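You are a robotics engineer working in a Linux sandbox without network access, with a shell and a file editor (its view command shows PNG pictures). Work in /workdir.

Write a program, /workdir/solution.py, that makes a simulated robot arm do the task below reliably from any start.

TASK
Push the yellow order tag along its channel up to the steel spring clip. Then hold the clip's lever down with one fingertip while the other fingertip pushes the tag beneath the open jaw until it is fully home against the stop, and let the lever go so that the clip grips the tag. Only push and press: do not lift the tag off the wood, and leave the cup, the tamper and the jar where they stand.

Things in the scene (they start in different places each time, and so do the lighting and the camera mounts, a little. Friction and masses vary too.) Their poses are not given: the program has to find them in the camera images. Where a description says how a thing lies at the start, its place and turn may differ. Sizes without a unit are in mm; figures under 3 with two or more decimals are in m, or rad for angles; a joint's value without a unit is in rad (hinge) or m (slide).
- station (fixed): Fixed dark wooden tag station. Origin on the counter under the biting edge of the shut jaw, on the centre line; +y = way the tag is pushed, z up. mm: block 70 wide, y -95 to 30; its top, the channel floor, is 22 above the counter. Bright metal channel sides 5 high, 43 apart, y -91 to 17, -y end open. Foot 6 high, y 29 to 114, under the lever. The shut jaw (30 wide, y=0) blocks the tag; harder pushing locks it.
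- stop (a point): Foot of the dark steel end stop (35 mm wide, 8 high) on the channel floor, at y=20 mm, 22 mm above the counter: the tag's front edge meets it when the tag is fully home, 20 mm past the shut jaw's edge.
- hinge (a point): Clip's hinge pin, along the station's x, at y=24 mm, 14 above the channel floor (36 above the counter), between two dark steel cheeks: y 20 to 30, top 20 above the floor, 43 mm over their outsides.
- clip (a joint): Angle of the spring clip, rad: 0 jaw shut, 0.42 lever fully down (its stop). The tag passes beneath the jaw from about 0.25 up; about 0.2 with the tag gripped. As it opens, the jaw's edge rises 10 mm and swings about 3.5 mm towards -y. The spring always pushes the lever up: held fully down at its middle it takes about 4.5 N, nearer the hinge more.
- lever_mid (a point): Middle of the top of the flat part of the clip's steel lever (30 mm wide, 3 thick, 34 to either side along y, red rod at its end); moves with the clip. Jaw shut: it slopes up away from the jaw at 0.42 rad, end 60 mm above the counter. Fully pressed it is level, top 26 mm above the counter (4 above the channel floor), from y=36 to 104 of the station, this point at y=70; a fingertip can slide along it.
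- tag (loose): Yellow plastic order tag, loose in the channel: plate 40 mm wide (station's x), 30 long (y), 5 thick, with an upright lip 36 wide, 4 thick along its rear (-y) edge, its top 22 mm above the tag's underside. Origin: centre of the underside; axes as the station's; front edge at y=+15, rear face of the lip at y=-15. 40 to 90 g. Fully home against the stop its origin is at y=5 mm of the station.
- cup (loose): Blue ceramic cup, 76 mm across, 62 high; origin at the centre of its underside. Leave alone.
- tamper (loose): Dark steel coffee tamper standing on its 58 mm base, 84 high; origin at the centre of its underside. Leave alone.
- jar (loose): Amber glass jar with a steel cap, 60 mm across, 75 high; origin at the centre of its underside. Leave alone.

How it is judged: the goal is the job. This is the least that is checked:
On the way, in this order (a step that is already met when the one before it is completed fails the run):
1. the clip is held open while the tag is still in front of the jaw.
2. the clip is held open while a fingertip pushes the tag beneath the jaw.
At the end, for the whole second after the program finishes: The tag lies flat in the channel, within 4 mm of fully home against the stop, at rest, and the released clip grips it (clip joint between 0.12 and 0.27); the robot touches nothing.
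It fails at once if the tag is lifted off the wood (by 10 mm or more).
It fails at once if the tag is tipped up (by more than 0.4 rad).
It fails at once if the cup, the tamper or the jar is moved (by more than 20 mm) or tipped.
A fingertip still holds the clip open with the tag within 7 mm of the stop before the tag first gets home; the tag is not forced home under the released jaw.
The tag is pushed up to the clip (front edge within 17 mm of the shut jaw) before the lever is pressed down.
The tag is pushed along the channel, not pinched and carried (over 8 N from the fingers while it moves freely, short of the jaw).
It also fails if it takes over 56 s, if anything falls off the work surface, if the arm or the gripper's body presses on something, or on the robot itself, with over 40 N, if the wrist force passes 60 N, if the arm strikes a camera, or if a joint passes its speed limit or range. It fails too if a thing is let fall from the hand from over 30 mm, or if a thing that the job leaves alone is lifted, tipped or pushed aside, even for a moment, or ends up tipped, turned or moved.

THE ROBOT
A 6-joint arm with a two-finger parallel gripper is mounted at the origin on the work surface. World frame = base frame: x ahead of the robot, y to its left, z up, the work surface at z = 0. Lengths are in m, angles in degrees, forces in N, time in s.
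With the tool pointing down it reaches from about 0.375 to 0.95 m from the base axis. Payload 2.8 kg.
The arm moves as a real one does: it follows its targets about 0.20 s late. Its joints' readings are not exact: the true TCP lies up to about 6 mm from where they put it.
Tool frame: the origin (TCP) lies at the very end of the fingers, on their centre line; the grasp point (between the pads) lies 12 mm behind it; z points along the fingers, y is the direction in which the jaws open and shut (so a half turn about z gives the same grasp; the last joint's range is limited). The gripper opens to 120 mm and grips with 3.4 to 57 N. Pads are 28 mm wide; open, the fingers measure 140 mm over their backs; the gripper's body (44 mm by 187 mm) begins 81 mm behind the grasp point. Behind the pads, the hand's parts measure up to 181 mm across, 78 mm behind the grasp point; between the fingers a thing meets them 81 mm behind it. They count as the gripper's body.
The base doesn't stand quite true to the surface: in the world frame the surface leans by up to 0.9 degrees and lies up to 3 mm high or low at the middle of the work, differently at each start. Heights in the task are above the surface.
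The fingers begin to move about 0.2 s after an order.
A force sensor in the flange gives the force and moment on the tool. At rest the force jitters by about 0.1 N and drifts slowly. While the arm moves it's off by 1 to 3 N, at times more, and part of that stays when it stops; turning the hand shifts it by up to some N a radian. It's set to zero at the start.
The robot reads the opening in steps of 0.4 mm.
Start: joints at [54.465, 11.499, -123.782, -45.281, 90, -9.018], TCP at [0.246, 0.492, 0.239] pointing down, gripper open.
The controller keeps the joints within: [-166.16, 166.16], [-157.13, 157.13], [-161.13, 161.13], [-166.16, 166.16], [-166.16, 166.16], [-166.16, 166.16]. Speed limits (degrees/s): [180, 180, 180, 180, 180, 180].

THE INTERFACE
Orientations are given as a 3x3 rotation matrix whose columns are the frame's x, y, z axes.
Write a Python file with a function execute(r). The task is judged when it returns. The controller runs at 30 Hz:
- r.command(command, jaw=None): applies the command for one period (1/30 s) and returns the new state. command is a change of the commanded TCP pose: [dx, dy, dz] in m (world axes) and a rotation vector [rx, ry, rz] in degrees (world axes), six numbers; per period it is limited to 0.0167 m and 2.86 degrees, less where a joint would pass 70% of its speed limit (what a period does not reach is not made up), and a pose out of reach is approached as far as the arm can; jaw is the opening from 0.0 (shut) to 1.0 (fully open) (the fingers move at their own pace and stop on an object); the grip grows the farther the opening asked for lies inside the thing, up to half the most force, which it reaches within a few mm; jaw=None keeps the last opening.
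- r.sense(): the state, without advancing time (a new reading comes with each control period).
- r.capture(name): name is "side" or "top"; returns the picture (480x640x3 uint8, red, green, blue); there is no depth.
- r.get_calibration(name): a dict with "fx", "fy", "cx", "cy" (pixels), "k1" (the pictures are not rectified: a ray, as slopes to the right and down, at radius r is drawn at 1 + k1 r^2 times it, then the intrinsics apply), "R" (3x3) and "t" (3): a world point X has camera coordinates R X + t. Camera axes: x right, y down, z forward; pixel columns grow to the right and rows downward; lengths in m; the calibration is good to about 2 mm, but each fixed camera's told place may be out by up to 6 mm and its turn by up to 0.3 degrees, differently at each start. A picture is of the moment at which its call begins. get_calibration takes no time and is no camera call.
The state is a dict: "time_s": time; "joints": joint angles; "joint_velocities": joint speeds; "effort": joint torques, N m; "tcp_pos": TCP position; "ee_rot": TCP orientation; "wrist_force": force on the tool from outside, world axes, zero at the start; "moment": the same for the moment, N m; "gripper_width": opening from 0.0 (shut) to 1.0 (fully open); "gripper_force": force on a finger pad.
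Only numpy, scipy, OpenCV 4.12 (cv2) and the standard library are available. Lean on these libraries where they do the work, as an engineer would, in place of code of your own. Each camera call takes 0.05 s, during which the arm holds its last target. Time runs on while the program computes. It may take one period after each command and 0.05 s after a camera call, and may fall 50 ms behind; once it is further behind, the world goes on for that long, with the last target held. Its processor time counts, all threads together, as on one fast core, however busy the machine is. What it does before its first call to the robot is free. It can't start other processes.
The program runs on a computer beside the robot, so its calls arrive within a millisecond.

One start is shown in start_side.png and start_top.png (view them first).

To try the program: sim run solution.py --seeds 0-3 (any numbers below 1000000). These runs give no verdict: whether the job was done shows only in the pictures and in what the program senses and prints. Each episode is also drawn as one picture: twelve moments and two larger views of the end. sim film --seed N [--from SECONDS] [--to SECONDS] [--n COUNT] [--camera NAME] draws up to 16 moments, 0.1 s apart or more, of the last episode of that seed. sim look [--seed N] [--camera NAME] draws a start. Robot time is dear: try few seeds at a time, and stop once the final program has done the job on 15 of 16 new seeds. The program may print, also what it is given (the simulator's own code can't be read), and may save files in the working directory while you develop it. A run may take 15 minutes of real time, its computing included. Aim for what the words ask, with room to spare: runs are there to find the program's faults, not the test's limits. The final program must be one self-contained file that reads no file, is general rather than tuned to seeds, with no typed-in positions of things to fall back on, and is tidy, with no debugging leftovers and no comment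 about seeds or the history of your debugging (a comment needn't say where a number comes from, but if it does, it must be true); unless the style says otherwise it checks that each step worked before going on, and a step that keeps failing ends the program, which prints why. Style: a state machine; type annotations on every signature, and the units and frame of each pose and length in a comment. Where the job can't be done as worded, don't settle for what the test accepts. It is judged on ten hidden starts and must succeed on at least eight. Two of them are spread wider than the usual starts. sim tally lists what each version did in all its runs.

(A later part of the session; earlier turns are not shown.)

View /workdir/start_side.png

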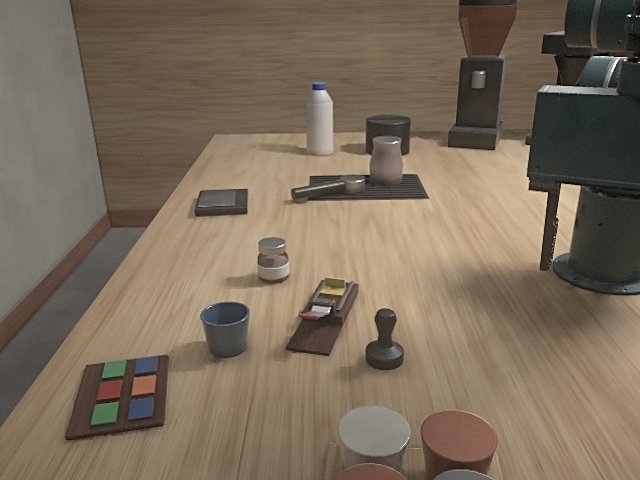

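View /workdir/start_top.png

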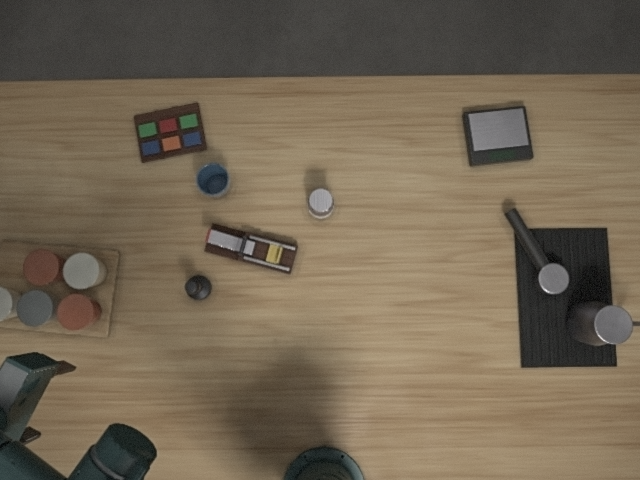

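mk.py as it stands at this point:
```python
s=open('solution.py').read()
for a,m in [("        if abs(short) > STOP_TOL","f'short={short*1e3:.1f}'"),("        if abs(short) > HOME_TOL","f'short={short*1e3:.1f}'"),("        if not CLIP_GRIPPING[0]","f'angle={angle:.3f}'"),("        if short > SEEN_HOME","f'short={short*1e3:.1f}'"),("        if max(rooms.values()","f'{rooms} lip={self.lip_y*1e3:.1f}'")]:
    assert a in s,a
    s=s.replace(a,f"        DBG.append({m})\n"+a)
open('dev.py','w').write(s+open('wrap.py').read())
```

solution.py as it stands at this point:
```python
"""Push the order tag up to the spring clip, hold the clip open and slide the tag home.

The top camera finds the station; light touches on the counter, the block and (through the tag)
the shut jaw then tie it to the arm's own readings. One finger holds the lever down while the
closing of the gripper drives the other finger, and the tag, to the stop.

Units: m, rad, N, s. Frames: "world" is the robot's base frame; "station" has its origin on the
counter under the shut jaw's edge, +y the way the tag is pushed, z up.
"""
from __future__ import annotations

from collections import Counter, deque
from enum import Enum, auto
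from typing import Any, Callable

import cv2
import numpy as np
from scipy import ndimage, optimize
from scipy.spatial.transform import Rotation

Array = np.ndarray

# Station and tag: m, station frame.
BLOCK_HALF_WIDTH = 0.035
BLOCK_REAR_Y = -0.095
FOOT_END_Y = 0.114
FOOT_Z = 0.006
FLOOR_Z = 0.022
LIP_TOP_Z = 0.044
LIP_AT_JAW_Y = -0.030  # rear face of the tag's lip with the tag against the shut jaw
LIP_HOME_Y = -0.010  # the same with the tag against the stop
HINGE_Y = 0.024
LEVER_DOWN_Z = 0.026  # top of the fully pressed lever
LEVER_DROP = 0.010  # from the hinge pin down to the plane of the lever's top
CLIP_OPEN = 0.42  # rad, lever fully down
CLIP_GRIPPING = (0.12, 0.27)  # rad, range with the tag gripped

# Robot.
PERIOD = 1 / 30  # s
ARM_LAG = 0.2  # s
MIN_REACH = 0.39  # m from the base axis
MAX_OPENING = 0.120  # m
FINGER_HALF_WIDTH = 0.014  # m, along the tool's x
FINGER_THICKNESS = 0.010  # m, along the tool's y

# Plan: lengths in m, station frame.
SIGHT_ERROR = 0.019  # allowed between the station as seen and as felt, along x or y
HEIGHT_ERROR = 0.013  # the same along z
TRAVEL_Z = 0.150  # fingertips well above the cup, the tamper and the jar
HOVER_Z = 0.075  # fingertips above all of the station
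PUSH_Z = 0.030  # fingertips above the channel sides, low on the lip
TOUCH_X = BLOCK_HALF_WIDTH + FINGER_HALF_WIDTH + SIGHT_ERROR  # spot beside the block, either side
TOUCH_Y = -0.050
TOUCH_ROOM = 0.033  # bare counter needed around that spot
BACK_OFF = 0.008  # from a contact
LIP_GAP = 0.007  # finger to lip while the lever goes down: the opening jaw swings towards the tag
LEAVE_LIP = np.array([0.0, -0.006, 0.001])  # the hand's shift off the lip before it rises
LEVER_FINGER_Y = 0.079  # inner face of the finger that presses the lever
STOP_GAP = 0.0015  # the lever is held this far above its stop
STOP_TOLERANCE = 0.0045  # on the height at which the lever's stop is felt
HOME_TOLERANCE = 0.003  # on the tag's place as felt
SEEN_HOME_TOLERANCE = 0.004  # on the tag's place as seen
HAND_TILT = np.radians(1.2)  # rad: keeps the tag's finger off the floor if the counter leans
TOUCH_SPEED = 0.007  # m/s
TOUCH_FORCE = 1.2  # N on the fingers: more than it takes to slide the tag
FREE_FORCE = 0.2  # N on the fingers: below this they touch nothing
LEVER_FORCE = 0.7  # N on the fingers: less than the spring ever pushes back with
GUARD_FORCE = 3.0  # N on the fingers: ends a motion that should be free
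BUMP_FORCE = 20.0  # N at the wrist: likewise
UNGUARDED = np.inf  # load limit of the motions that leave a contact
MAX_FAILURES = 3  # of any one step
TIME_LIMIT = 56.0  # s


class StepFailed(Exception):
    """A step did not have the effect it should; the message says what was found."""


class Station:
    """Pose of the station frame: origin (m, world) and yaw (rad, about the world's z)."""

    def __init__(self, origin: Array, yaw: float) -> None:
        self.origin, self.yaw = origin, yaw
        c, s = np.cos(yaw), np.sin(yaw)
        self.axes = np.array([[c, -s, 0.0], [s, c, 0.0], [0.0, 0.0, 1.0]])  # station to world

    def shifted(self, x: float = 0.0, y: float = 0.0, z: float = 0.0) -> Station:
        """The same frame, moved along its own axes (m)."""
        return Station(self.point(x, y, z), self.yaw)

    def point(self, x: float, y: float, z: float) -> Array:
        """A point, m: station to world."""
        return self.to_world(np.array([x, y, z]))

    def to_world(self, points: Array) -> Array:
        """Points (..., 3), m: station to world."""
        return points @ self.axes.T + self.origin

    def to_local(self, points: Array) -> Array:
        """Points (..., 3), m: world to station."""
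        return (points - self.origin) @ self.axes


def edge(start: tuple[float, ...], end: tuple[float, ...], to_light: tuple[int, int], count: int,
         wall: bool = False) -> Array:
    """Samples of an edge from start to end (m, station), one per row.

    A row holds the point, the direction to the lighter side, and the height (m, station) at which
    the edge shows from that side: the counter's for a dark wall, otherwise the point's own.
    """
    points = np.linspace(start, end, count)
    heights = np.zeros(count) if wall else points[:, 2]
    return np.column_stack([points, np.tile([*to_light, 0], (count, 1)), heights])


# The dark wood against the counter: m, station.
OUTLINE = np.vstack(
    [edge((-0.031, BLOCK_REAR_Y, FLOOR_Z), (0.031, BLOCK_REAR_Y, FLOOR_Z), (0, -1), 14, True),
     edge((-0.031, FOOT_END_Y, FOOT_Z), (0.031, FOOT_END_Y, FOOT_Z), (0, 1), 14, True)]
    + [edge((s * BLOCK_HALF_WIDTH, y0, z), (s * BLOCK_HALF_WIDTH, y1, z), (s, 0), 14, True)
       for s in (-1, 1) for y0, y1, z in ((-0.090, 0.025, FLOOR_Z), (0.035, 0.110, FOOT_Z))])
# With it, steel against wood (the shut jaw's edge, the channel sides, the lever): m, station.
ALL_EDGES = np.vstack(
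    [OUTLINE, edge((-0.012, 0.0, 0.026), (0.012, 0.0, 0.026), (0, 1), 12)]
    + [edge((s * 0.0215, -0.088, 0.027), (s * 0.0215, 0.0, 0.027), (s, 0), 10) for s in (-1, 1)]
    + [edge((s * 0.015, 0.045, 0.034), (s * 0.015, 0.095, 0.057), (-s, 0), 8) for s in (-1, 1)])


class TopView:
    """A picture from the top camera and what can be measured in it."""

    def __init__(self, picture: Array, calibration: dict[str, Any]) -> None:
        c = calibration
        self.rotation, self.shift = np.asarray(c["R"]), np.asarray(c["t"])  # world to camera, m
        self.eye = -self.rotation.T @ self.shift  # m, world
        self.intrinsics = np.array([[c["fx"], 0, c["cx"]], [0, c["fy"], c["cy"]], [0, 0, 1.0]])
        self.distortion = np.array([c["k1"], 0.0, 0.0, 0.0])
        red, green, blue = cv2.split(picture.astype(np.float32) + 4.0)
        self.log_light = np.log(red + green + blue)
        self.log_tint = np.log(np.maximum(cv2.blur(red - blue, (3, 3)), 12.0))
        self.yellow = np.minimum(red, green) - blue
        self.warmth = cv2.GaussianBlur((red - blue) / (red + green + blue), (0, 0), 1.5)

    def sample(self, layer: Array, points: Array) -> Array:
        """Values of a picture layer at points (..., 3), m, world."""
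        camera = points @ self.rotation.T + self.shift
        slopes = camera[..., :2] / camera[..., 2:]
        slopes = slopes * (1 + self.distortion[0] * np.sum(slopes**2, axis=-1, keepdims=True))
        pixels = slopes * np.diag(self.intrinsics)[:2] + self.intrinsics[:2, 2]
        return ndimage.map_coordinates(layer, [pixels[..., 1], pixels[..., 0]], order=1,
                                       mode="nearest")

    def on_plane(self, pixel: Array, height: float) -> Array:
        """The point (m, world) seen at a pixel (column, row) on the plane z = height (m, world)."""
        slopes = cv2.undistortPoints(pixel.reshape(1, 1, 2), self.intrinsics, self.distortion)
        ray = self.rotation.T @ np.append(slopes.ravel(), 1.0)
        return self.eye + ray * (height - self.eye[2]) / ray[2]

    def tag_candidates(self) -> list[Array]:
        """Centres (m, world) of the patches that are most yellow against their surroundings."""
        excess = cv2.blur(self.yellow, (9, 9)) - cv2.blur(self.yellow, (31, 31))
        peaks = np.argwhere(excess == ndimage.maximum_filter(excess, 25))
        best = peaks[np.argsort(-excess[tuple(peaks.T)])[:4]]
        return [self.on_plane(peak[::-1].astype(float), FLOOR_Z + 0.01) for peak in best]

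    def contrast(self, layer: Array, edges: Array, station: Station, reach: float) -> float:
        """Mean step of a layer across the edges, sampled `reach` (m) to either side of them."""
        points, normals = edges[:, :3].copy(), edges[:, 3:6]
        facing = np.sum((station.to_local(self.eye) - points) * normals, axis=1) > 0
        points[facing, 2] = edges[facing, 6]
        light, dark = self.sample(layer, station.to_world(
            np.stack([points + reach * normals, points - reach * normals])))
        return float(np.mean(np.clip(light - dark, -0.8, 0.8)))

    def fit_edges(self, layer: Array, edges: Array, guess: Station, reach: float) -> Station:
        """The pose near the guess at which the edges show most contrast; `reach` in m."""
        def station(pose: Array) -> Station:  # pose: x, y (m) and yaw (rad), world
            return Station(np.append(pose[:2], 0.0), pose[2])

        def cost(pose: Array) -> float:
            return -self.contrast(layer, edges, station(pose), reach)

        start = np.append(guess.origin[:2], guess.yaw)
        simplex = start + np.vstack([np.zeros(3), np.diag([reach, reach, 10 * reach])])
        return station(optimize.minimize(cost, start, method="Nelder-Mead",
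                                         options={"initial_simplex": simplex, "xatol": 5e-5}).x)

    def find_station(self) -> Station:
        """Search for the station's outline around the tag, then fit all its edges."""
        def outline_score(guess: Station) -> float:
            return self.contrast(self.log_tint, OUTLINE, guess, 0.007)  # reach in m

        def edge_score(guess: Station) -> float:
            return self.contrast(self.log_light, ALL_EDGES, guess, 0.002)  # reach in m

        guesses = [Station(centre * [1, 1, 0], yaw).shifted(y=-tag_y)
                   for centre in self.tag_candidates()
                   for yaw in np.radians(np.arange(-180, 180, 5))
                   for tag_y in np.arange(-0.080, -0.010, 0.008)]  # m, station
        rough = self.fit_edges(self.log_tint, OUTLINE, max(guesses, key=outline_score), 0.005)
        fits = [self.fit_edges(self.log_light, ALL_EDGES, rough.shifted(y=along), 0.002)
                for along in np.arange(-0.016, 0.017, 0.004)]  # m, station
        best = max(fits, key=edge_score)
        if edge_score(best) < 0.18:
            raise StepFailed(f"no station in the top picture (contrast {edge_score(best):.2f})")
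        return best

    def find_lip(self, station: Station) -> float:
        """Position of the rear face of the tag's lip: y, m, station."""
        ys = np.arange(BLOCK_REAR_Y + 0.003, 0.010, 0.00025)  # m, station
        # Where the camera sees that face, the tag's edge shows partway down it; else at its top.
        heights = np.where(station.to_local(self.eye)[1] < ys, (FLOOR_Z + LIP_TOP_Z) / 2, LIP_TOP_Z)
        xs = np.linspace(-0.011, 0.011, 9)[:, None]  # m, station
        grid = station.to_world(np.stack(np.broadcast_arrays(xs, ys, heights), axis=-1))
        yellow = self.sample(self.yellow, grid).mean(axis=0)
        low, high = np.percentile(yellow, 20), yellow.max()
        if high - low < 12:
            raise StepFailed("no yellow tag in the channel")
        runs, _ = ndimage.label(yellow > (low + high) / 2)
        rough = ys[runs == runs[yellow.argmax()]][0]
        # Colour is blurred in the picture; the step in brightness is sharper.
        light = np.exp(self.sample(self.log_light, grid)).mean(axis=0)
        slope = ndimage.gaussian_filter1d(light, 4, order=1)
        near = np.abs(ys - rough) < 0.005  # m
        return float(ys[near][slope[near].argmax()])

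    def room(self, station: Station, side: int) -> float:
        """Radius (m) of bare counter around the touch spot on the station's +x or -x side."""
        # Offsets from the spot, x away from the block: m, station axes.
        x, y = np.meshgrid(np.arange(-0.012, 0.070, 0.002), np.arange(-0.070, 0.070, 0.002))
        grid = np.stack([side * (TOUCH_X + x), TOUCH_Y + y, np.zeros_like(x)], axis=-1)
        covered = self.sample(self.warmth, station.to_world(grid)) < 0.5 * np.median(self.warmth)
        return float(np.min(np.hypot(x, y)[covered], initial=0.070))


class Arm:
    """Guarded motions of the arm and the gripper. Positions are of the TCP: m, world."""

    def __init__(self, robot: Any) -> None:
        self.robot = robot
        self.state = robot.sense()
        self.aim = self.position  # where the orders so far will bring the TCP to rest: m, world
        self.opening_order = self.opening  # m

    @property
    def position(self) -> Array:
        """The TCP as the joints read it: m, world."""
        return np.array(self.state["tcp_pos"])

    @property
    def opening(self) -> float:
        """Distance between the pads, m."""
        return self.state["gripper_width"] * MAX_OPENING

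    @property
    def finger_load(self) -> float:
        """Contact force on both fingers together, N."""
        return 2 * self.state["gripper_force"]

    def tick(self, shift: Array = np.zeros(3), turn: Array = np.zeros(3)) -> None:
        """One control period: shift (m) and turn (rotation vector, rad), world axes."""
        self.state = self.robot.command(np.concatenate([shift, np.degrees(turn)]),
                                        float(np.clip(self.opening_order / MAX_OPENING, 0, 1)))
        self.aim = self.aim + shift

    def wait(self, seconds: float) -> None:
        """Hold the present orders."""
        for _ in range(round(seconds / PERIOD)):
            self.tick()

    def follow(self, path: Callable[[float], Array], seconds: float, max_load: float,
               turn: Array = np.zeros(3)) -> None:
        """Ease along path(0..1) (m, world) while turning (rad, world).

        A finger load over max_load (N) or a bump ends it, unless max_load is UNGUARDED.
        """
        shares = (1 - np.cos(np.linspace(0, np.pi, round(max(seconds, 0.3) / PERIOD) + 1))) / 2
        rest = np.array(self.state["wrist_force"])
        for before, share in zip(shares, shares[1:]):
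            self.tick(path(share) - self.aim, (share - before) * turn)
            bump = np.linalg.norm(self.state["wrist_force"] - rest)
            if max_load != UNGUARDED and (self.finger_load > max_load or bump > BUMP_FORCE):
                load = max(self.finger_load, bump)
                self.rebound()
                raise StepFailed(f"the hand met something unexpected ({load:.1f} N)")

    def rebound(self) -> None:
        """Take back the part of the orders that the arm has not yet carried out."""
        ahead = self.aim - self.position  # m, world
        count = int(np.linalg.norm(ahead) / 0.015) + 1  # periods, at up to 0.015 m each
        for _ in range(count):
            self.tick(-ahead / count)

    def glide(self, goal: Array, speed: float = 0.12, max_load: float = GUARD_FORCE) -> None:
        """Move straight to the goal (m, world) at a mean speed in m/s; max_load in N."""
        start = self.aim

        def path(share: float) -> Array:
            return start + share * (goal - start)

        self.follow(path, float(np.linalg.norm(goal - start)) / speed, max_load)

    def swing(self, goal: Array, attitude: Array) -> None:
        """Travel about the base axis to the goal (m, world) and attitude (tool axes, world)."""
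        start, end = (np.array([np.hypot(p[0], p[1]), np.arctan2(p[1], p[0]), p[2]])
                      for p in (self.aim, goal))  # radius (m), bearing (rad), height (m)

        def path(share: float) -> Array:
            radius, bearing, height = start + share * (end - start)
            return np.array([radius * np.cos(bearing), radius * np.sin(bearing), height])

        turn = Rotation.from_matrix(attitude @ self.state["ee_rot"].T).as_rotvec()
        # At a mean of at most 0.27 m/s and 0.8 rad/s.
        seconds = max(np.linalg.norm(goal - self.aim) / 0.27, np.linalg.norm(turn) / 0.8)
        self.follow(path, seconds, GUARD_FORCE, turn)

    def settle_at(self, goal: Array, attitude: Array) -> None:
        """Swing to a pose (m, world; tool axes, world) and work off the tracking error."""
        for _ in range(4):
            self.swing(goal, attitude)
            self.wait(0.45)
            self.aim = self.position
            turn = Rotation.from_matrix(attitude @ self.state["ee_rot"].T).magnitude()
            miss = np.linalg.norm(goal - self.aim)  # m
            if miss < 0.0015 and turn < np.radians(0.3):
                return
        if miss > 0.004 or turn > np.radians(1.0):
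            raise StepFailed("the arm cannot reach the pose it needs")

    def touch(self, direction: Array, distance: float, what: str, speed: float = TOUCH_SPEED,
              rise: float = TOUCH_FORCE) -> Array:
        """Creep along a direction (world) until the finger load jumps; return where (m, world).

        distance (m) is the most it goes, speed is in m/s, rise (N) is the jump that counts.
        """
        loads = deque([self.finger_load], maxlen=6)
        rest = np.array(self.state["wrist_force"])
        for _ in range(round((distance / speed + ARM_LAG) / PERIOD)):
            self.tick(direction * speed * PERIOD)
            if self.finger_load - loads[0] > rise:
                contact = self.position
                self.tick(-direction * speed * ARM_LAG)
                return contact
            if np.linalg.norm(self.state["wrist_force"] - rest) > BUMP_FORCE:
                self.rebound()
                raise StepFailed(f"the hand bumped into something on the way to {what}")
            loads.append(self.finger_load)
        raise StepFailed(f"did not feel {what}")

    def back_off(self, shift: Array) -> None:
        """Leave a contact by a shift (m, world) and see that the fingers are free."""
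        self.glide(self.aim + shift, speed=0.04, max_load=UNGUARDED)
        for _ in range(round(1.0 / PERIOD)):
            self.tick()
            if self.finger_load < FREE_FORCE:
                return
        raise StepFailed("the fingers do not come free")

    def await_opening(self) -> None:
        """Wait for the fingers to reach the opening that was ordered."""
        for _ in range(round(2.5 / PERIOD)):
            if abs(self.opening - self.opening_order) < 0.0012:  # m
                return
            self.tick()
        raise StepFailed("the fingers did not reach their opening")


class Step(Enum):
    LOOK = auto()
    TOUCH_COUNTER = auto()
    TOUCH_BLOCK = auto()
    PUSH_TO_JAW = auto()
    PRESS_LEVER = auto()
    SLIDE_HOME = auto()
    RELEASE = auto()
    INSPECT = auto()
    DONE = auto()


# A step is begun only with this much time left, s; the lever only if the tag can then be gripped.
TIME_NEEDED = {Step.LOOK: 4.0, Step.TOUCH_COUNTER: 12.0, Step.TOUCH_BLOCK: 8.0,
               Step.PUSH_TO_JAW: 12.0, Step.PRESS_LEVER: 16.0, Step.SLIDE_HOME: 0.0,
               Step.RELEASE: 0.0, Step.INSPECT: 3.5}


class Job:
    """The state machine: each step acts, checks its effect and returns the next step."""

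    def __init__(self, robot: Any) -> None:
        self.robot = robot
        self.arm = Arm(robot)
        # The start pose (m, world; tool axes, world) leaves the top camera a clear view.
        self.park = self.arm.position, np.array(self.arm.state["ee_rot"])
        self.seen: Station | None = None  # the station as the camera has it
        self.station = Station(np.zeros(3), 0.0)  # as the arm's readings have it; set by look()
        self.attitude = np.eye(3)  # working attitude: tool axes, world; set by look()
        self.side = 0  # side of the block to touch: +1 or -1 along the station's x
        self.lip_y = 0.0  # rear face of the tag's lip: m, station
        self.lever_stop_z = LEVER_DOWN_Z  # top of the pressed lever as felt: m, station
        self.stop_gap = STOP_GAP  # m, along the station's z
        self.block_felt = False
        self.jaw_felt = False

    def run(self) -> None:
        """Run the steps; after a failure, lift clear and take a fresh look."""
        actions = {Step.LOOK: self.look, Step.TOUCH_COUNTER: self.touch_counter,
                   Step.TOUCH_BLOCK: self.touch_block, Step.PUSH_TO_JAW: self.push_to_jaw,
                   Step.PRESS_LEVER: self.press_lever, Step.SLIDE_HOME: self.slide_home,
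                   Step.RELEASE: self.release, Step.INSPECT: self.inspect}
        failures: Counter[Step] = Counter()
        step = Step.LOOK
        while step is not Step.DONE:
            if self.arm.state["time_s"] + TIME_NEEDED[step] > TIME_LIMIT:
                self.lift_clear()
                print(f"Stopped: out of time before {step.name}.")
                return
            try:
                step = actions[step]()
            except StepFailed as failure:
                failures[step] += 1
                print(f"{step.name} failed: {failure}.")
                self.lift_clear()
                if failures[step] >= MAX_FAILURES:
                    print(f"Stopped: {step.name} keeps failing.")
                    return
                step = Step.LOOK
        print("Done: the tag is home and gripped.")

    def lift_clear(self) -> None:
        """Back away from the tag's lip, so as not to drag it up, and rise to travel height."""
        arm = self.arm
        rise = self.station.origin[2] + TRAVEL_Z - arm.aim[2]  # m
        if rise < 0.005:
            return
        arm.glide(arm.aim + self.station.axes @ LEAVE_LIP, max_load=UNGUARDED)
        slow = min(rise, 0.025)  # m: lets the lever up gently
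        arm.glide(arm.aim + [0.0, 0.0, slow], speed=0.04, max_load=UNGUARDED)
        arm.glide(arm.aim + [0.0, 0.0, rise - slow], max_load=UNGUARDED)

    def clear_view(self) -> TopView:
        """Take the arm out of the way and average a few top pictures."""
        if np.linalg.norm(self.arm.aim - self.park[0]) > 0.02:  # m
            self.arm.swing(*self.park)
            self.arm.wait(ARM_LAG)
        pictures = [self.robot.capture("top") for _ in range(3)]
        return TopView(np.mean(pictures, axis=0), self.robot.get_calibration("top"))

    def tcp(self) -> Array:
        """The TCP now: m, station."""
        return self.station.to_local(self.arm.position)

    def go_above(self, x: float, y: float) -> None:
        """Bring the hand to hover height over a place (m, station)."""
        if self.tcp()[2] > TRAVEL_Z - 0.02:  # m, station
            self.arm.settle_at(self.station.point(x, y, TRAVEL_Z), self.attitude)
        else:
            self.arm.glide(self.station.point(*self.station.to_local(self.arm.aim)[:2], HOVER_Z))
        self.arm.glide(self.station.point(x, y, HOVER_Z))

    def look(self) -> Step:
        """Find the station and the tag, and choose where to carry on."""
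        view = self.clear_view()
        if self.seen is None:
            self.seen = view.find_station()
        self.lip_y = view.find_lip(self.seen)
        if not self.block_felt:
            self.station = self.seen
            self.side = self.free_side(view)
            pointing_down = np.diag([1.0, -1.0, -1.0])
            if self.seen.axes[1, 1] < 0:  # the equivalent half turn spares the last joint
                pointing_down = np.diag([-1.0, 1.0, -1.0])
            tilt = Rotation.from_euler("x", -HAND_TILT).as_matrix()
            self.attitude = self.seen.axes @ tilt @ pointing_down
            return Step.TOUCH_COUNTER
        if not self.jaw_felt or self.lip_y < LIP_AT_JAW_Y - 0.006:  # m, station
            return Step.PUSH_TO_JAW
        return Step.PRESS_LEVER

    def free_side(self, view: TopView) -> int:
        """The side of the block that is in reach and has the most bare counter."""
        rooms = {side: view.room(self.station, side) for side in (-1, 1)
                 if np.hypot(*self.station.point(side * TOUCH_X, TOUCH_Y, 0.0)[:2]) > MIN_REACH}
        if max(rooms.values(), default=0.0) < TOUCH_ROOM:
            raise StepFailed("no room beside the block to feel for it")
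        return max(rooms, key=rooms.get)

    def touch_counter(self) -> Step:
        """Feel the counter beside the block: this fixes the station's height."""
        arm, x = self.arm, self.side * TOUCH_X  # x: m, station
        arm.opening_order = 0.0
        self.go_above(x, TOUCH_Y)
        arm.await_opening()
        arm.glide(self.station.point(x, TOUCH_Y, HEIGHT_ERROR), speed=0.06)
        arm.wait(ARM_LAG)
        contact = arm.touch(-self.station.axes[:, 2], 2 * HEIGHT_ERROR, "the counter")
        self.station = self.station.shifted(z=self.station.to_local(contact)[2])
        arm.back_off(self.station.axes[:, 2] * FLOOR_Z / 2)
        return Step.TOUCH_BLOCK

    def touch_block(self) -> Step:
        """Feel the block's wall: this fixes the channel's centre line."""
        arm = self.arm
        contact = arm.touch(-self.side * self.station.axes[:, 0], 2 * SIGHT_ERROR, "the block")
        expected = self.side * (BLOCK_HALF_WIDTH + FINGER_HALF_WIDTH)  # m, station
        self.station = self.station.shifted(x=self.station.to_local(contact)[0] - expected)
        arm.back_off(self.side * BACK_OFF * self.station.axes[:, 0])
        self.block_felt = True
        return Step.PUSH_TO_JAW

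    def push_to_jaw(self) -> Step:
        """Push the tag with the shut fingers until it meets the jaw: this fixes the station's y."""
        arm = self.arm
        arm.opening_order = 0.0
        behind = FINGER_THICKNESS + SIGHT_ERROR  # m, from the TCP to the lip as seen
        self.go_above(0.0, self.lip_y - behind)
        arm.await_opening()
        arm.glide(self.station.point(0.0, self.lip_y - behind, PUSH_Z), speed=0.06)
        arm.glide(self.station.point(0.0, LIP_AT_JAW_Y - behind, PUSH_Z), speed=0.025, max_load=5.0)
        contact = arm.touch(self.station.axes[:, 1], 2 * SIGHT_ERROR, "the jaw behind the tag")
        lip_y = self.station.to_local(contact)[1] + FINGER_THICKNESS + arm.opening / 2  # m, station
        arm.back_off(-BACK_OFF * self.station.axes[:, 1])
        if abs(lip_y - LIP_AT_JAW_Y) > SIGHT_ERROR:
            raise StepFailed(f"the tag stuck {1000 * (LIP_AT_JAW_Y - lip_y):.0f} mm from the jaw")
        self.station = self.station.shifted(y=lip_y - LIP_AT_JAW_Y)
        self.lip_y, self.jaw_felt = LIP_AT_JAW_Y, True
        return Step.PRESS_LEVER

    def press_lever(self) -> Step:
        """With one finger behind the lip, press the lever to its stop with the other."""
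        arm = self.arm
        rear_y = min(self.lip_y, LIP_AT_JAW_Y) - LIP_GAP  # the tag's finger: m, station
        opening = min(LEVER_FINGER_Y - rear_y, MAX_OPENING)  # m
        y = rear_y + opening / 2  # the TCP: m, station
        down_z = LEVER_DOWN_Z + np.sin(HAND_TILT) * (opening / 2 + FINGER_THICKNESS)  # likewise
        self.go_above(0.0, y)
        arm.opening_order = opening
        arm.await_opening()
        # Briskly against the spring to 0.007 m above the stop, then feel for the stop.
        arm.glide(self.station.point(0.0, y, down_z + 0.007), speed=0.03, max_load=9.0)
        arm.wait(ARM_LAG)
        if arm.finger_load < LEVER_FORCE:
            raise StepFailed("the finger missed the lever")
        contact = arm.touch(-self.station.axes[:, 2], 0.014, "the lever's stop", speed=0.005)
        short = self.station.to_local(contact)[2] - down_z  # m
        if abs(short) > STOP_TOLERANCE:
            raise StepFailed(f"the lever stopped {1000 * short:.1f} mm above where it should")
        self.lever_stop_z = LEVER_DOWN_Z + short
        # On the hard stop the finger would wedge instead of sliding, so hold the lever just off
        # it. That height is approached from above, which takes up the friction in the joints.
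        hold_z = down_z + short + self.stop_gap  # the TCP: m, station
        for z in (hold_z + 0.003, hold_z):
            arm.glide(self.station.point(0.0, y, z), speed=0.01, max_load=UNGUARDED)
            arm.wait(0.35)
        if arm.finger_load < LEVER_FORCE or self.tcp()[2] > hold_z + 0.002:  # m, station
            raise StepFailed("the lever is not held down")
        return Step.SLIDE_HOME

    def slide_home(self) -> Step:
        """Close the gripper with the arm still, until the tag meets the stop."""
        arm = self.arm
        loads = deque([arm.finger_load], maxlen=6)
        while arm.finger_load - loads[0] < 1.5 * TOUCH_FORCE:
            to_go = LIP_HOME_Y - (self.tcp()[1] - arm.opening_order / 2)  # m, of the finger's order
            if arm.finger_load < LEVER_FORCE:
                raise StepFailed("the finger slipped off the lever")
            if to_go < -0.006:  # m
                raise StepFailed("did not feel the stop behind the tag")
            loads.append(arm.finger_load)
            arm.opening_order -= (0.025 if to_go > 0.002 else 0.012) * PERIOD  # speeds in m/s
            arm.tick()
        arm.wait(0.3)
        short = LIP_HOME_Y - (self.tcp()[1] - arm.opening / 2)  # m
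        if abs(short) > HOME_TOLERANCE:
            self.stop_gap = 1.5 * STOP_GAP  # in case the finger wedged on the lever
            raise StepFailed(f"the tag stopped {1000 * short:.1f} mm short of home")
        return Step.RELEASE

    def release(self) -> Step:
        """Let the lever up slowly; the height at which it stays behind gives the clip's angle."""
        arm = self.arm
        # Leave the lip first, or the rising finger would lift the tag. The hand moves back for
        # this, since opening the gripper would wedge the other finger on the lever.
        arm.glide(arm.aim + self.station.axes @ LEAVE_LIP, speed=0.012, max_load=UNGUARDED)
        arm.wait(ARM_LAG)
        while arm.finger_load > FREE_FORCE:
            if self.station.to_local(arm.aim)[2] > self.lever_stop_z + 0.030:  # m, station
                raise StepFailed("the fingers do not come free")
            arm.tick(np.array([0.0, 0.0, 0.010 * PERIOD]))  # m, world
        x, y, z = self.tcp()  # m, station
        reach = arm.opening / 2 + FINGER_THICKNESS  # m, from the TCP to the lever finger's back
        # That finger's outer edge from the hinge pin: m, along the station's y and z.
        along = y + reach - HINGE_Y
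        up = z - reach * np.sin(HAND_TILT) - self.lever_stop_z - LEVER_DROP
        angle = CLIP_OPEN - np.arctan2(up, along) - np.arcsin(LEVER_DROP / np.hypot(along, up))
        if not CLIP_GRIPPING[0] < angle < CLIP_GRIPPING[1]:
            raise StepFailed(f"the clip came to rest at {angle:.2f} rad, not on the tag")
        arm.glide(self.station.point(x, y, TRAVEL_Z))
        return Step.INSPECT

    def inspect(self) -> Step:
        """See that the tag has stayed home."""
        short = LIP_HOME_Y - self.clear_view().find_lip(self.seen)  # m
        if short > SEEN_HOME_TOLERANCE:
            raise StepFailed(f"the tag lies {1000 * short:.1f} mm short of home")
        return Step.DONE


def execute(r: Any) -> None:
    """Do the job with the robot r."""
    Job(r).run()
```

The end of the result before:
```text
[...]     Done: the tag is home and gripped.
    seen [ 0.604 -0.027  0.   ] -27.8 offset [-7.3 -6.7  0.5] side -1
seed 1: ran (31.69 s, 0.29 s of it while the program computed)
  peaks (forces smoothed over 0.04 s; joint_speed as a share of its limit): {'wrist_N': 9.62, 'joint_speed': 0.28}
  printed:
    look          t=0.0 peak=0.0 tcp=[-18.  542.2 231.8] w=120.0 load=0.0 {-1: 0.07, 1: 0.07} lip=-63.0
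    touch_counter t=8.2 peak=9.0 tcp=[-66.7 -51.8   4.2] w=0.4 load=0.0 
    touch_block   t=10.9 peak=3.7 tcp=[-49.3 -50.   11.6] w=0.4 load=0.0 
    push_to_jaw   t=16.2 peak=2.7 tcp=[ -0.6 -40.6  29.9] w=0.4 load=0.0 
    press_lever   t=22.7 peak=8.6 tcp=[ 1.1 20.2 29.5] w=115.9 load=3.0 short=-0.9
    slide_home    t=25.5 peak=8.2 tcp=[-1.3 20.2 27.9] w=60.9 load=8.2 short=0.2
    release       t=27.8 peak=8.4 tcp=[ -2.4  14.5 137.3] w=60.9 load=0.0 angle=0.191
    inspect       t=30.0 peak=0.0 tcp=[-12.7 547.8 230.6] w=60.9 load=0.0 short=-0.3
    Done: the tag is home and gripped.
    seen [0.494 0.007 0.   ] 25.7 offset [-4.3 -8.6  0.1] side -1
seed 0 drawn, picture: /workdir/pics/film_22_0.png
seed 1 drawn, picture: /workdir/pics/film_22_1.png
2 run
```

```bash
cd /workdir; python3 - <<'E'
s=open('solution.py').read()
def rep(a,b):
    global s
    assert s.count(a)==1,a
    s=s.replace(a,b)
rep('''            arm.wait(0.35)
        if arm.finger_load < LEVER_FORCE or self.tcp()[2] > hold_z + 0.002:''','''            for _ in range(round(1.0 / PERIOD)):
                if abs(self.tcp()[2] - z) < 0.001:  # m, station
                    break
                arm.tick()
        if arm.finger_load < LEVER_FORCE or self.tcp()[2] > hold_z + 0.0025:''')
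open('solution.py','w').write(s)
E
python3 mk.py; sim run solution.py --seeds 200-207 | grep -v drawn
```

```text
seed 200: ran (34.63 s, 0.3 s of it while the program computed)
  peaks (forces smoothed over 0.04 s; joint_speed as a share of its limit): {'wrist_N': 10.05, 'joint_speed': 0.24}
  printed:
    Done: the tag is home and gripped.
seed 201: ran (32.22 s, 0.28 s of it while the program computed)
  peaks (forces smoothed over 0.04 s; joint_speed as a share of its limit): {'wrist_N': 10.02, 'joint_speed': 0.27}
  printed:
    Done: the tag is home and gripped.
seed 202: ran (35.48 s, 0.28 s of it while the program computed)
  peaks (forces smoothed over 0.04 s; joint_speed as a share of its limit): {'wrist_N': 11.92, 'joint_speed': 0.28}
  printed:
    Done: the tag is home and gripped.
seed 203: ran (31.48 s, 0.28 s of it while the program computed)
  peaks (forces smoothed over 0.04 s; joint_speed as a share of its limit): {'wrist_N': 9.65, 'joint_speed': 0.29}
  printed:
    Done: the tag is home and gripped.
seed 204: ran (32.37 s, 0.28 s of it while the program computed)
  peaks (forces smoothed over 0.04 s; joint_speed as a share of its limit): {'wrist_N': 11.08, 'joint_speed': 0.25}
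  printed:
    Done: the tag is home and gripped.
seed 205: ran (33.42 s, 0.29 s of it while the program computed)
  peaks (forces smoothed over 0.04 s; joint_speed as a share of its limit): {'wrist_N': 10.91, 'joint_speed': 0.24}
  printed:
    Done: the tag is home and gripped.
seed 206: ran (33.82 s, 0.29 s of it while the program computed)
  peaks (forces smoothed over 0.04 s; joint_speed as a share of its limit): {'wrist_N': 11.85, 'joint_speed': 0.28}
  printed:
    Done: the tag is home and gripped.
seed 207: ran (32.77 s, 0.28 s of it while the program computed)
  peaks (forces smoothed over 0.04 s; joint_speed as a share of its limit): {'wrist_N': 11.23, 'joint_speed': 0.28}
  printed:
    Done: the tag is home and gripped.
8 run
```

```bash
cd /workdir; sim run solution.py --seeds 208-215 | grep -v drawn
for s in $(seq 200 215); do p=$(sim look --seed $s --camera top | awk '{print $2}'); mv $p looks/f$s.png; done
python3 - <<'E'
import cv2,glob,numpy as np
T=[]
for s in range(200,216):
    f=cv2.imread(glob.glob(f'pics/film_*_{s}.png')[0]); end=cv2.resize(f[675:1125,:600],(640,480),interpolation=cv2.INTER_CUBIC); st=cv2.imread(f'looks/f{s}.png')
    d=cv2.absdiff(cv2.GaussianBlur(end,(0,0),1),cv2.GaussianBlur(st,(0,0),1))
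    c=lambda i:i[125:385,185:445]
    T.append(np.hstack([c(end),np.clip(c(d).astype(int)*4,0,255).astype('uint8')]))
cv2.imwrite('pics/m.png',np.vstack([np.hstack(T[i:i+4]) for i in range(0,16,4)]))
E
sim tally
```

View /workdir/pics/m.png

```bash
cd /workdir; sed -n '20,75p;385,640p' solution.py
```

```text
seed 208: ran (33.99 s, 0.29 s of it while the program computed)
  peaks (forces smoothed over 0.04 s; joint_speed as a share of its limit): {'wrist_N': 12.18, 'joint_speed': 0.24}
  printed:
    Done: the tag is home and gripped.
seed 209: ran (32.15 s, 0.28 s of it while the program computed)
  peaks (forces smoothed over 0.04 s; joint_speed as a share of its limit): {'wrist_N': 9.68, 'joint_speed': 0.25}
  printed:
    Done: the tag is home and gripped.
seed 210: ran (33.77 s, 0.28 s of it while the program computed)
  peaks (forces smoothed over 0.04 s; joint_speed as a share of its limit): {'wrist_N': 11.56, 'joint_speed': 0.28}
  printed:
    Done: the tag is home and gripped.
seed 211: ran (33.07 s, 0.28 s of it while the program computed)
  peaks (forces smoothed over 0.04 s; joint_speed as a share of its limit): {'wrist_N': 9.47, 'joint_speed': 0.29}
  printed:
    Done: the tag is home and gripped.
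seed 212: ran (35.41 s, 0.28 s of it while the program computed)
  peaks (forces smoothed over 0.04 s; joint_speed as a share of its limit): {'wrist_N': 11.24, 'joint_speed': 0.29}
  printed:
    Done: the tag is home and gripped.
seed 213: ran (32.2 s, 0.27 s of it while the program computed)
  peaks (forces smoothed over 0.04 s; joint_speed as a share of its limit): {'wrist_N': 11.63, 'joint_speed': 0.25}
  printed:
    Done: the tag is home and gripped.
seed 214: ran (32.5 s, 0.27 s of it while the program computed)
  peaks (forces smoothed over 0.04 s; joint_speed as a share of its limit): {'wrist_N': 10.8, 'joint_speed': 0.28}
  printed:
    Done: the tag is home and gripped.
seed 215: ran (35.28 s, 0.28 s of it while the program computed)
  peaks (forces smoothed over 0.04 s; joint_speed as a share of its limit): {'wrist_N': 10.41, 'joint_speed': 0.29}
  printed:
    Done: the tag is home and gripped.
8 run
version 1, grab.py: 2 runs, on seeds 0-1; peak wrist force 1 N, highest fall 0 mm, largest shift of a thing to be left alone 0 mm
version 2, exp.py: 1 runs, on seeds 0; peak wrist force 34 N, highest fall 0 mm, largest shift of a thing to be left alone 0 mm
version 3, dev.py: 1 runs, on seeds 0; peak wrist force 11 N, highest fall 0 mm, largest shift of a thing to be left alone 0 mm
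version 4, dev.py: 3 runs, on seeds 1-3; peak wrist force 18 N, highest fall 0 mm, largest shift of a thing to be left alone 0 mm
version 5, inj.py: 1 runs, on seeds 15; peak wrist force 31 N, highest fall 0 mm, largest shift of a thing to be left alone 0 mm
version 6, dev.py: 2 runs, on seeds 2,15; peak wrist force 12 N, highest fall 0 mm, largest shift of a thing to be left alone 0 mm
version 7, solution.py: 8 runs, on seeds 100-107; peak wrist force 26 N, highest fall 0 mm, largest shift of a thing to be left alone 0 mm
version 8, dev1.py: 1 runs, on seeds 103; peak wrist force 25 N, highest fall 0 mm, largest shift of a thing to be left alone 0 mm
version 9, dev.py: 3 runs, on seeds 0-1,103; peak wrist force 11 N, highest fall 0 mm, largest shift of a thing to be left alone 0 mm
version 10, solution.py as it stands: 16 runs, on seeds 200-215; peak wrist force 12 N, highest fall 0 mm, largest shift of a thing to be left alone 0 mm
```

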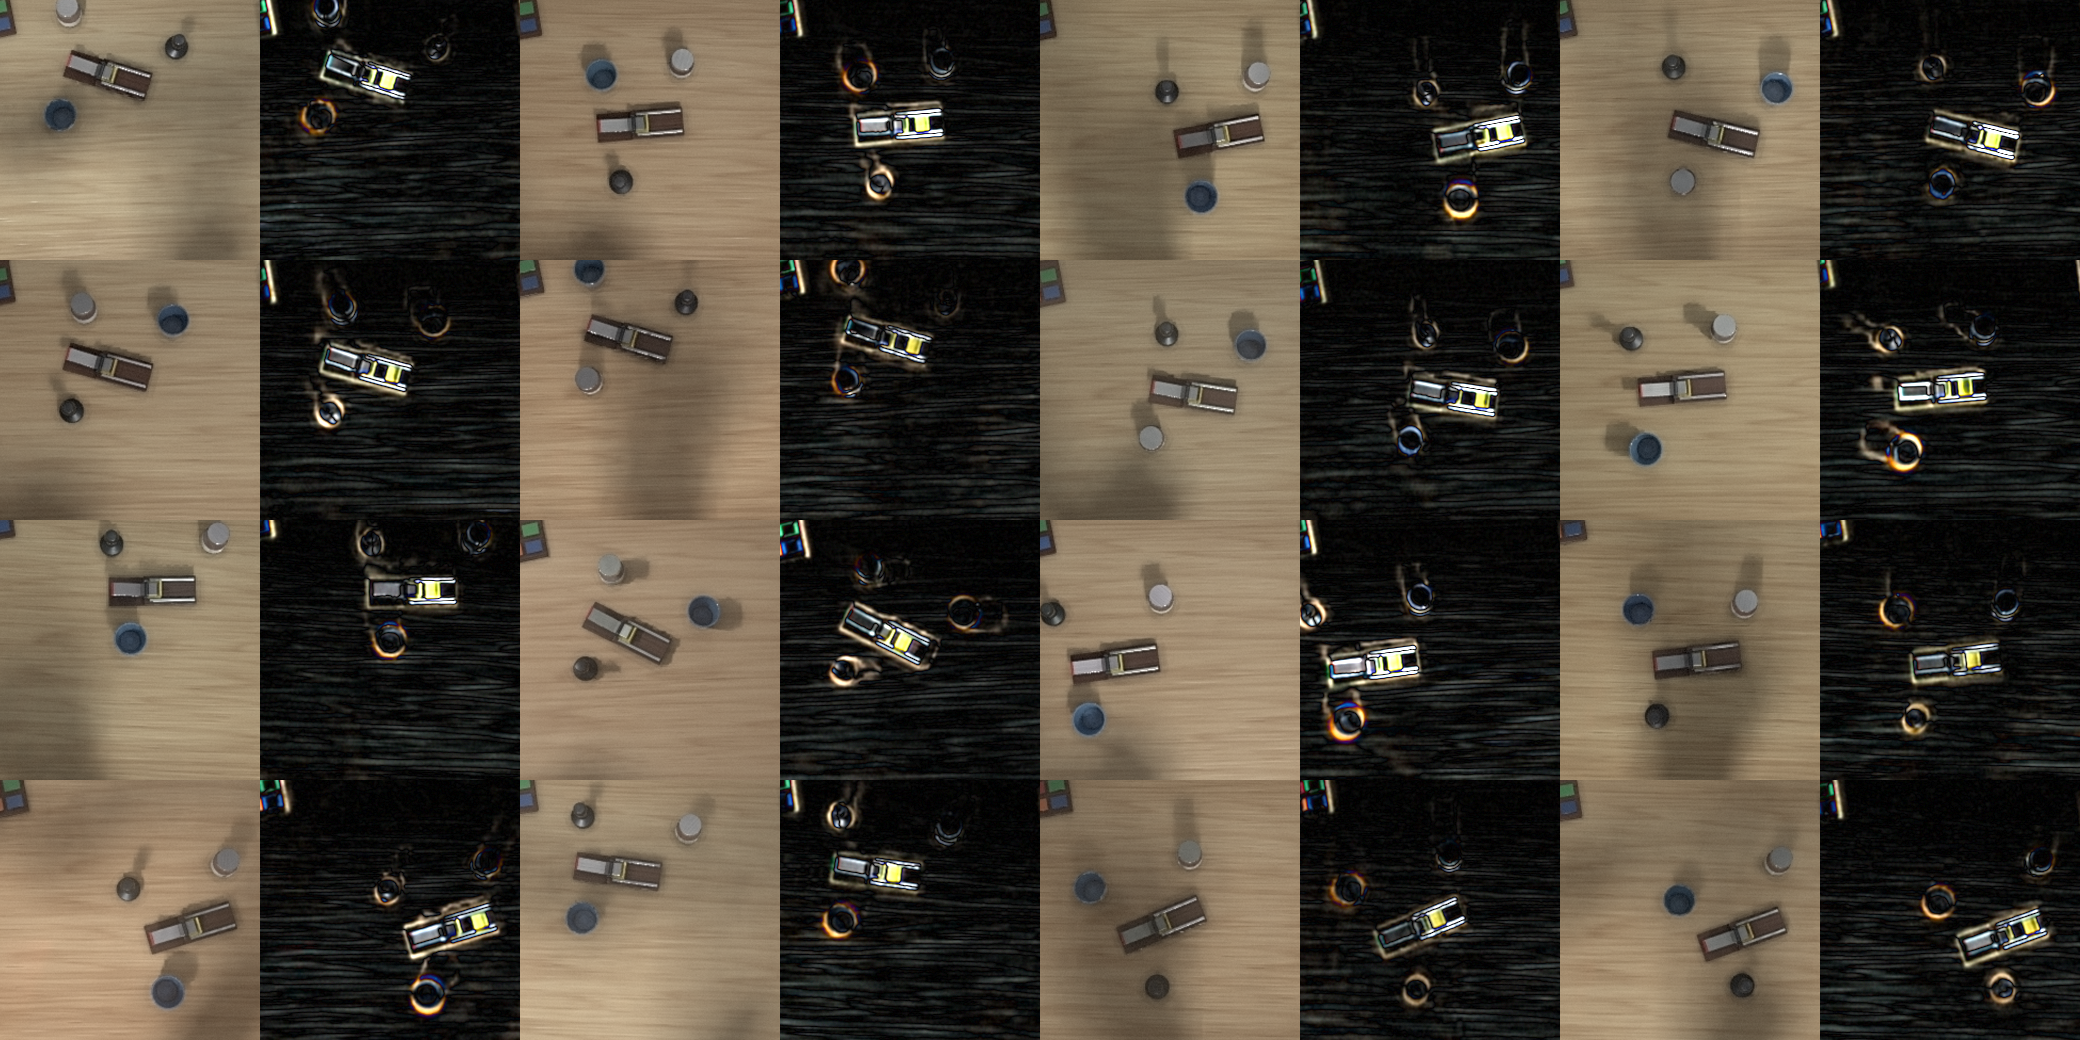

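```text

Array = np.ndarray

# Station and tag: m, station frame.
BLOCK_HALF_WIDTH = 0.035
BLOCK_REAR_Y = -0.095
FOOT_END_Y = 0.114
FOOT_Z = 0.006
FLOOR_Z = 0.022
LIP_TOP_Z = 0.044
LIP_AT_JAW_Y = -0.030  # rear face of the tag's lip with the tag against the shut jaw
LIP_HOME_Y = -0.010  # the same with the tag against the stop
HINGE_Y = 0.024
LEVER_DOWN_Z = 0.026  # top of the fully pressed lever
LEVER_DROP = 0.010  # from the hinge pin down to the plane of the lever's top
CLIP_OPEN = 0.42  # rad, lever fully down
CLIP_GRIPPING = (0.12, 0.27)  # rad, range with the tag gripped

# Robot.
PERIOD = 1 / 30  # s
ARM_LAG = 0.2  # s
MIN_REACH = 0.39  # m from the base axis
MAX_OPENING = 0.120  # m
FINGER_HALF_WIDTH = 0.014  # m, along the tool's x
FINGER_THICKNESS = 0.010  # m, along the tool's y

# Plan: lengths in m, station frame.
SIGHT_ERROR = 0.019  # allowed between the station as seen and as felt, along x or y
HEIGHT_ERROR = 0.013  # the same along z
TRAVEL_Z = 0.150  # fingertips well above the cup, the tamper and the jar
HOVER_Z = 0.075  # fingertips above all of the station
PUSH_Z = 0.030  # fingertips above the channel sides, low on the lip
TOUCH_X = BLOCK_HALF_WIDTH + FINGER_HALF_WIDTH + SIGHT_ERROR  # spot beside the block, either side
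TOUCH_Y = -0.050
TOUCH_ROOM = 0.033  # bare counter needed around that spot
BACK_OFF = 0.008  # from a contact
LIP_GAP = 0.007  # finger to lip while the lever goes down: the opening jaw swings towards the tag
LEAVE_LIP = np.array([0.0, -0.006, 0.001])  # the hand's shift off the lip before it rises
LEVER_FINGER_Y = 0.079  # inner face of the finger that presses the lever
STOP_GAP = 0.0015  # the lever is held this far above its stop
STOP_TOLERANCE = 0.0045  # on the height at which the lever's stop is felt
HOME_TOLERANCE = 0.003  # on the tag's place as felt
SEEN_HOME_TOLERANCE = 0.004  # on the tag's place as seen
HAND_TILT = np.radians(1.2)  # rad: keeps the tag's finger off the floor if the counter leans
TOUCH_SPEED = 0.007  # m/s
TOUCH_FORCE = 1.2  # N on the fingers: more than it takes to slide the tag
FREE_FORCE = 0.2  # N on the fingers: below this they touch nothing
LEVER_FORCE = 0.7  # N on the fingers: less than the spring ever pushes back with
GUARD_FORCE = 3.0  # N on the fingers: ends a motion that should be free
BUMP_FORCE = 20.0  # N at the wrist: likewise
UNGUARDED = np.inf  # load limit of the motions that leave a contact
MAX_FAILURES = 3  # of any one step
TIME_LIMIT = 56.0  # s


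class StepFailed(Exception):

class Job:
    """The state machine: each step acts, checks its effect and returns the next step."""

    def __init__(self, robot: Any) -> None:
        self.robot = robot
        self.arm = Arm(robot)
        # The start pose (m, world; tool axes, world) leaves the top camera a clear view.
        self.park = self.arm.position, np.array(self.arm.state["ee_rot"])
        self.seen: Station | None = None  # the station as the camera has it
        self.station = Station(np.zeros(3), 0.0)  # as the arm's readings have it; set by look()
        self.attitude = np.eye(3)  # working attitude: tool axes, world; set by look()
        self.side = 0  # side of the block to touch: +1 or -1 along the station's x
        self.lip_y = 0.0  # rear face of the tag's lip: m, station
        self.lever_stop_z = LEVER_DOWN_Z  # top of the pressed lever as felt: m, station
        self.stop_gap = STOP_GAP  # m, along the station's z
        self.block_felt = False
        self.jaw_felt = False

    def run(self) -> None:
        """Run the steps; after a failure, lift clear and take a fresh look."""
        actions = {Step.LOOK: self.look, Step.TOUCH_COUNTER: self.touch_counter,
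                   Step.TOUCH_BLOCK: self.touch_block, Step.PUSH_TO_JAW: self.push_to_jaw,
                   Step.PRESS_LEVER: self.press_lever, Step.SLIDE_HOME: self.slide_home,
                   Step.RELEASE: self.release, Step.INSPECT: self.inspect}
        failures: Counter[Step] = Counter()
        step = Step.LOOK
        while step is not Step.DONE:
            if self.arm.state["time_s"] + TIME_NEEDED[step] > TIME_LIMIT:
                self.lift_clear()
                print(f"Stopped: out of time before {step.name}.")
                return
            try:
                step = actions[step]()
            except StepFailed as failure:
                failures[step] += 1
                print(f"{step.name} failed: {failure}.")
                self.lift_clear()
                if failures[step] >= MAX_FAILURES:
                    print(f"Stopped: {step.name} keeps failing.")
                    return
                step = Step.LOOK
        print("Done: the tag is home and gripped.")

    def lift_clear(self) -> None:
        """Back away from the tag's lip, so as not to drag it up, and rise to travel height."""
        arm = self.arm
        rise = self.station.origin[2] + TRAVEL_Z - arm.aim[2]  # m
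        if rise < 0.005:
            return
        arm.glide(arm.aim + self.station.axes @ LEAVE_LIP, max_load=UNGUARDED)
        slow = min(rise, 0.025)  # m: lets the lever up gently
        arm.glide(arm.aim + [0.0, 0.0, slow], speed=0.04, max_load=UNGUARDED)
        arm.glide(arm.aim + [0.0, 0.0, rise - slow], max_load=UNGUARDED)

    def clear_view(self) -> TopView:
        """Take the arm out of the way and average a few top pictures."""
        if np.linalg.norm(self.arm.aim - self.park[0]) > 0.02:  # m
            self.arm.swing(*self.park)
            self.arm.wait(ARM_LAG)
        pictures = [self.robot.capture("top") for _ in range(3)]
        return TopView(np.mean(pictures, axis=0), self.robot.get_calibration("top"))

    def tcp(self) -> Array:
        """The TCP now: m, station."""
        return self.station.to_local(self.arm.position)

    def go_above(self, x: float, y: float) -> None:
        """Bring the hand to hover height over a place (m, station)."""
        if self.tcp()[2] > TRAVEL_Z - 0.02:  # m, station
            self.arm.settle_at(self.station.point(x, y, TRAVEL_Z), self.attitude)
        else:
            self.arm.glide(self.station.point(*self.station.to_local(self.arm.aim)[:2], HOVER_Z))
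        self.arm.glide(self.station.point(x, y, HOVER_Z))

    def look(self) -> Step:
        """Find the station and the tag, and choose where to carry on."""
        view = self.clear_view()
        if self.seen is None:
            self.seen = view.find_station()
        self.lip_y = view.find_lip(self.seen)
        if not self.block_felt:
            self.station = self.seen
            self.side = self.free_side(view)
            pointing_down = np.diag([1.0, -1.0, -1.0])
            if self.seen.axes[1, 1] < 0:  # the equivalent half turn spares the last joint
                pointing_down = np.diag([-1.0, 1.0, -1.0])
            tilt = Rotation.from_euler("x", -HAND_TILT).as_matrix()
            self.attitude = self.seen.axes @ tilt @ pointing_down
            return Step.TOUCH_COUNTER
        if not self.jaw_felt or self.lip_y < LIP_AT_JAW_Y - 0.006:  # m, station
            return Step.PUSH_TO_JAW
        return Step.PRESS_LEVER

    def free_side(self, view: TopView) -> int:
        """The side of the block that is in reach and has the most bare counter."""
        rooms = {side: view.room(self.station, side) for side in (-1, 1)
                 if np.hypot(*self.station.point(side * TOUCH_X, TOUCH_Y, 0.0)[:2]) > MIN_REACH}
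        if max(rooms.values(), default=0.0) < TOUCH_ROOM:
            raise StepFailed("no room beside the block to feel for it")
        return max(rooms, key=rooms.get)

    def touch_counter(self) -> Step:
        """Feel the counter beside the block: this fixes the station's height."""
        arm, x = self.arm, self.side * TOUCH_X  # x: m, station
        arm.opening_order = 0.0
        self.go_above(x, TOUCH_Y)
        arm.await_opening()
        arm.glide(self.station.point(x, TOUCH_Y, HEIGHT_ERROR), speed=0.06)
        arm.wait(ARM_LAG)
        contact = arm.touch(-self.station.axes[:, 2], 2 * HEIGHT_ERROR, "the counter")
        self.station = self.station.shifted(z=self.station.to_local(contact)[2])
        arm.back_off(self.station.axes[:, 2] * FLOOR_Z / 2)
        return Step.TOUCH_BLOCK

    def touch_block(self) -> Step:
        """Feel the block's wall: this fixes the channel's centre line."""
        arm = self.arm
        contact = arm.touch(-self.side * self.station.axes[:, 0], 2 * SIGHT_ERROR, "the block")
        expected = self.side * (BLOCK_HALF_WIDTH + FINGER_HALF_WIDTH)  # m, station
        self.station = self.station.shifted(x=self.station.to_local(contact)[0] - expected)
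        arm.back_off(self.side * BACK_OFF * self.station.axes[:, 0])
        self.block_felt = True
        return Step.PUSH_TO_JAW

    def push_to_jaw(self) -> Step:
        """Push the tag with the shut fingers until it meets the jaw: this fixes the station's y."""
        arm = self.arm
        arm.opening_order = 0.0
        behind = FINGER_THICKNESS + SIGHT_ERROR  # m, from the TCP to the lip as seen
        self.go_above(0.0, self.lip_y - behind)
        arm.await_opening()
        arm.glide(self.station.point(0.0, self.lip_y - behind, PUSH_Z), speed=0.06)
        arm.glide(self.station.point(0.0, LIP_AT_JAW_Y - behind, PUSH_Z), speed=0.025, max_load=5.0)
        contact = arm.touch(self.station.axes[:, 1], 2 * SIGHT_ERROR, "the jaw behind the tag")
        lip_y = self.station.to_local(contact)[1] + FINGER_THICKNESS + arm.opening / 2  # m, station
        arm.back_off(-BACK_OFF * self.station.axes[:, 1])
        if abs(lip_y - LIP_AT_JAW_Y) > SIGHT_ERROR:
            raise StepFailed(f"the tag stuck {1000 * (LIP_AT_JAW_Y - lip_y):.0f} mm from the jaw")
        self.station = self.station.shifted(y=lip_y - LIP_AT_JAW_Y)
        self.lip_y, self.jaw_felt = LIP_AT_JAW_Y, True
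        return Step.PRESS_LEVER

    def press_lever(self) -> Step:
        """With one finger behind the lip, press the lever to its stop with the other."""
        arm = self.arm
        rear_y = min(self.lip_y, LIP_AT_JAW_Y) - LIP_GAP  # the tag's finger: m, station
        opening = min(LEVER_FINGER_Y - rear_y, MAX_OPENING)  # m
        y = rear_y + opening / 2  # the TCP: m, station
        down_z = LEVER_DOWN_Z + np.sin(HAND_TILT) * (opening / 2 + FINGER_THICKNESS)  # likewise
        self.go_above(0.0, y)
        arm.opening_order = opening
        arm.await_opening()
        # Briskly against the spring to 0.007 m above the stop, then feel for the stop.
        arm.glide(self.station.point(0.0, y, down_z + 0.007), speed=0.03, max_load=9.0)
        arm.wait(ARM_LAG)
        if arm.finger_load < LEVER_FORCE:
            raise StepFailed("the finger missed the lever")
        contact = arm.touch(-self.station.axes[:, 2], 0.014, "the lever's stop", speed=0.005)
        short = self.station.to_local(contact)[2] - down_z  # m
        if abs(short) > STOP_TOLERANCE:
            raise StepFailed(f"the lever stopped {1000 * short:.1f} mm above where it should")
        self.lever_stop_z = LEVER_DOWN_Z + short
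        # On the hard stop the finger would wedge instead of sliding, so hold the lever just off
        # it. That height is approached from above, which takes up the friction in the joints.
        hold_z = down_z + short + self.stop_gap  # the TCP: m, station
        for z in (hold_z + 0.003, hold_z):
            arm.glide(self.station.point(0.0, y, z), speed=0.01, max_load=UNGUARDED)
            for _ in range(round(1.0 / PERIOD)):
                if abs(self.tcp()[2] - z) < 0.001:  # m, station
                    break
                arm.tick()
        if arm.finger_load < LEVER_FORCE or self.tcp()[2] > hold_z + 0.0025:  # m, station
            raise StepFailed("the lever is not held down")
        return Step.SLIDE_HOME

    def slide_home(self) -> Step:
        """Close the gripper with the arm still, until the tag meets the stop."""
        arm = self.arm
        loads = deque([arm.finger_load], maxlen=6)
        while arm.finger_load - loads[0] < 1.5 * TOUCH_FORCE:
            to_go = LIP_HOME_Y - (self.tcp()[1] - arm.opening_order / 2)  # m, of the finger's order
            if arm.finger_load < LEVER_FORCE:
                raise StepFailed("the finger slipped off the lever")
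            if to_go < -0.006:  # m
                raise StepFailed("did not feel the stop behind the tag")
            loads.append(arm.finger_load)
            arm.opening_order -= (0.025 if to_go > 0.002 else 0.012) * PERIOD  # speeds in m/s
            arm.tick()
        arm.wait(0.3)
        short = LIP_HOME_Y - (self.tcp()[1] - arm.opening / 2)  # m
        if abs(short) > HOME_TOLERANCE:
            self.stop_gap = 1.5 * STOP_GAP  # in case the finger wedged on the lever
            raise StepFailed(f"the tag stopped {1000 * short:.1f} mm short of home")
        return Step.RELEASE

    def release(self) -> Step:
        """Let the lever up slowly; the height at which it stays behind gives the clip's angle."""
        arm = self.arm
        # Leave the lip first, or the rising finger would lift the tag. The hand moves back for
        # this, since opening the gripper would wedge the other finger on the lever.
        arm.glide(arm.aim + self.station.axes @ LEAVE_LIP, speed=0.012, max_load=UNGUARDED)
        arm.wait(ARM_LAG)
        while arm.finger_load > FREE_FORCE:
            if self.station.to_local(arm.aim)[2] > self.lever_stop_z + 0.030:  # m, station
                raise StepFailed("the fingers do not come free")
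            arm.tick(np.array([0.0, 0.0, 0.010 * PERIOD]))  # m, world
        x, y, z = self.tcp()  # m, station
        reach = arm.opening / 2 + FINGER_THICKNESS  # m, from the TCP to the lever finger's back
        # That finger's outer edge from the hinge pin: m, along the station's y and z.
        along = y + reach - HINGE_Y
        up = z - reach * np.sin(HAND_TILT) - self.lever_stop_z - LEVER_DROP
        angle = CLIP_OPEN - np.arctan2(up, along) - np.arcsin(LEVER_DROP / np.hypot(along, up))
        if not CLIP_GRIPPING[0] < angle < CLIP_GRIPPING[1]:
            raise StepFailed(f"the clip came to rest at {angle:.2f} rad, not on the tag")
        arm.glide(self.station.point(x, y, TRAVEL_Z))
        return Step.INSPECT

    def inspect(self) -> Step:
        """See that the tag has stayed home."""
        short = LIP_HOME_Y - self.clear_view().find_lip(self.seen)  # m
        if short > SEEN_HOME_TOLERANCE:
            raise StepFailed(f"the tag lies {1000 * short:.1f} mm short of home")
        return Step.DONE


def execute(r: Any) -> None:
    """Do the job with the robot r."""
    Job(r).run()
```

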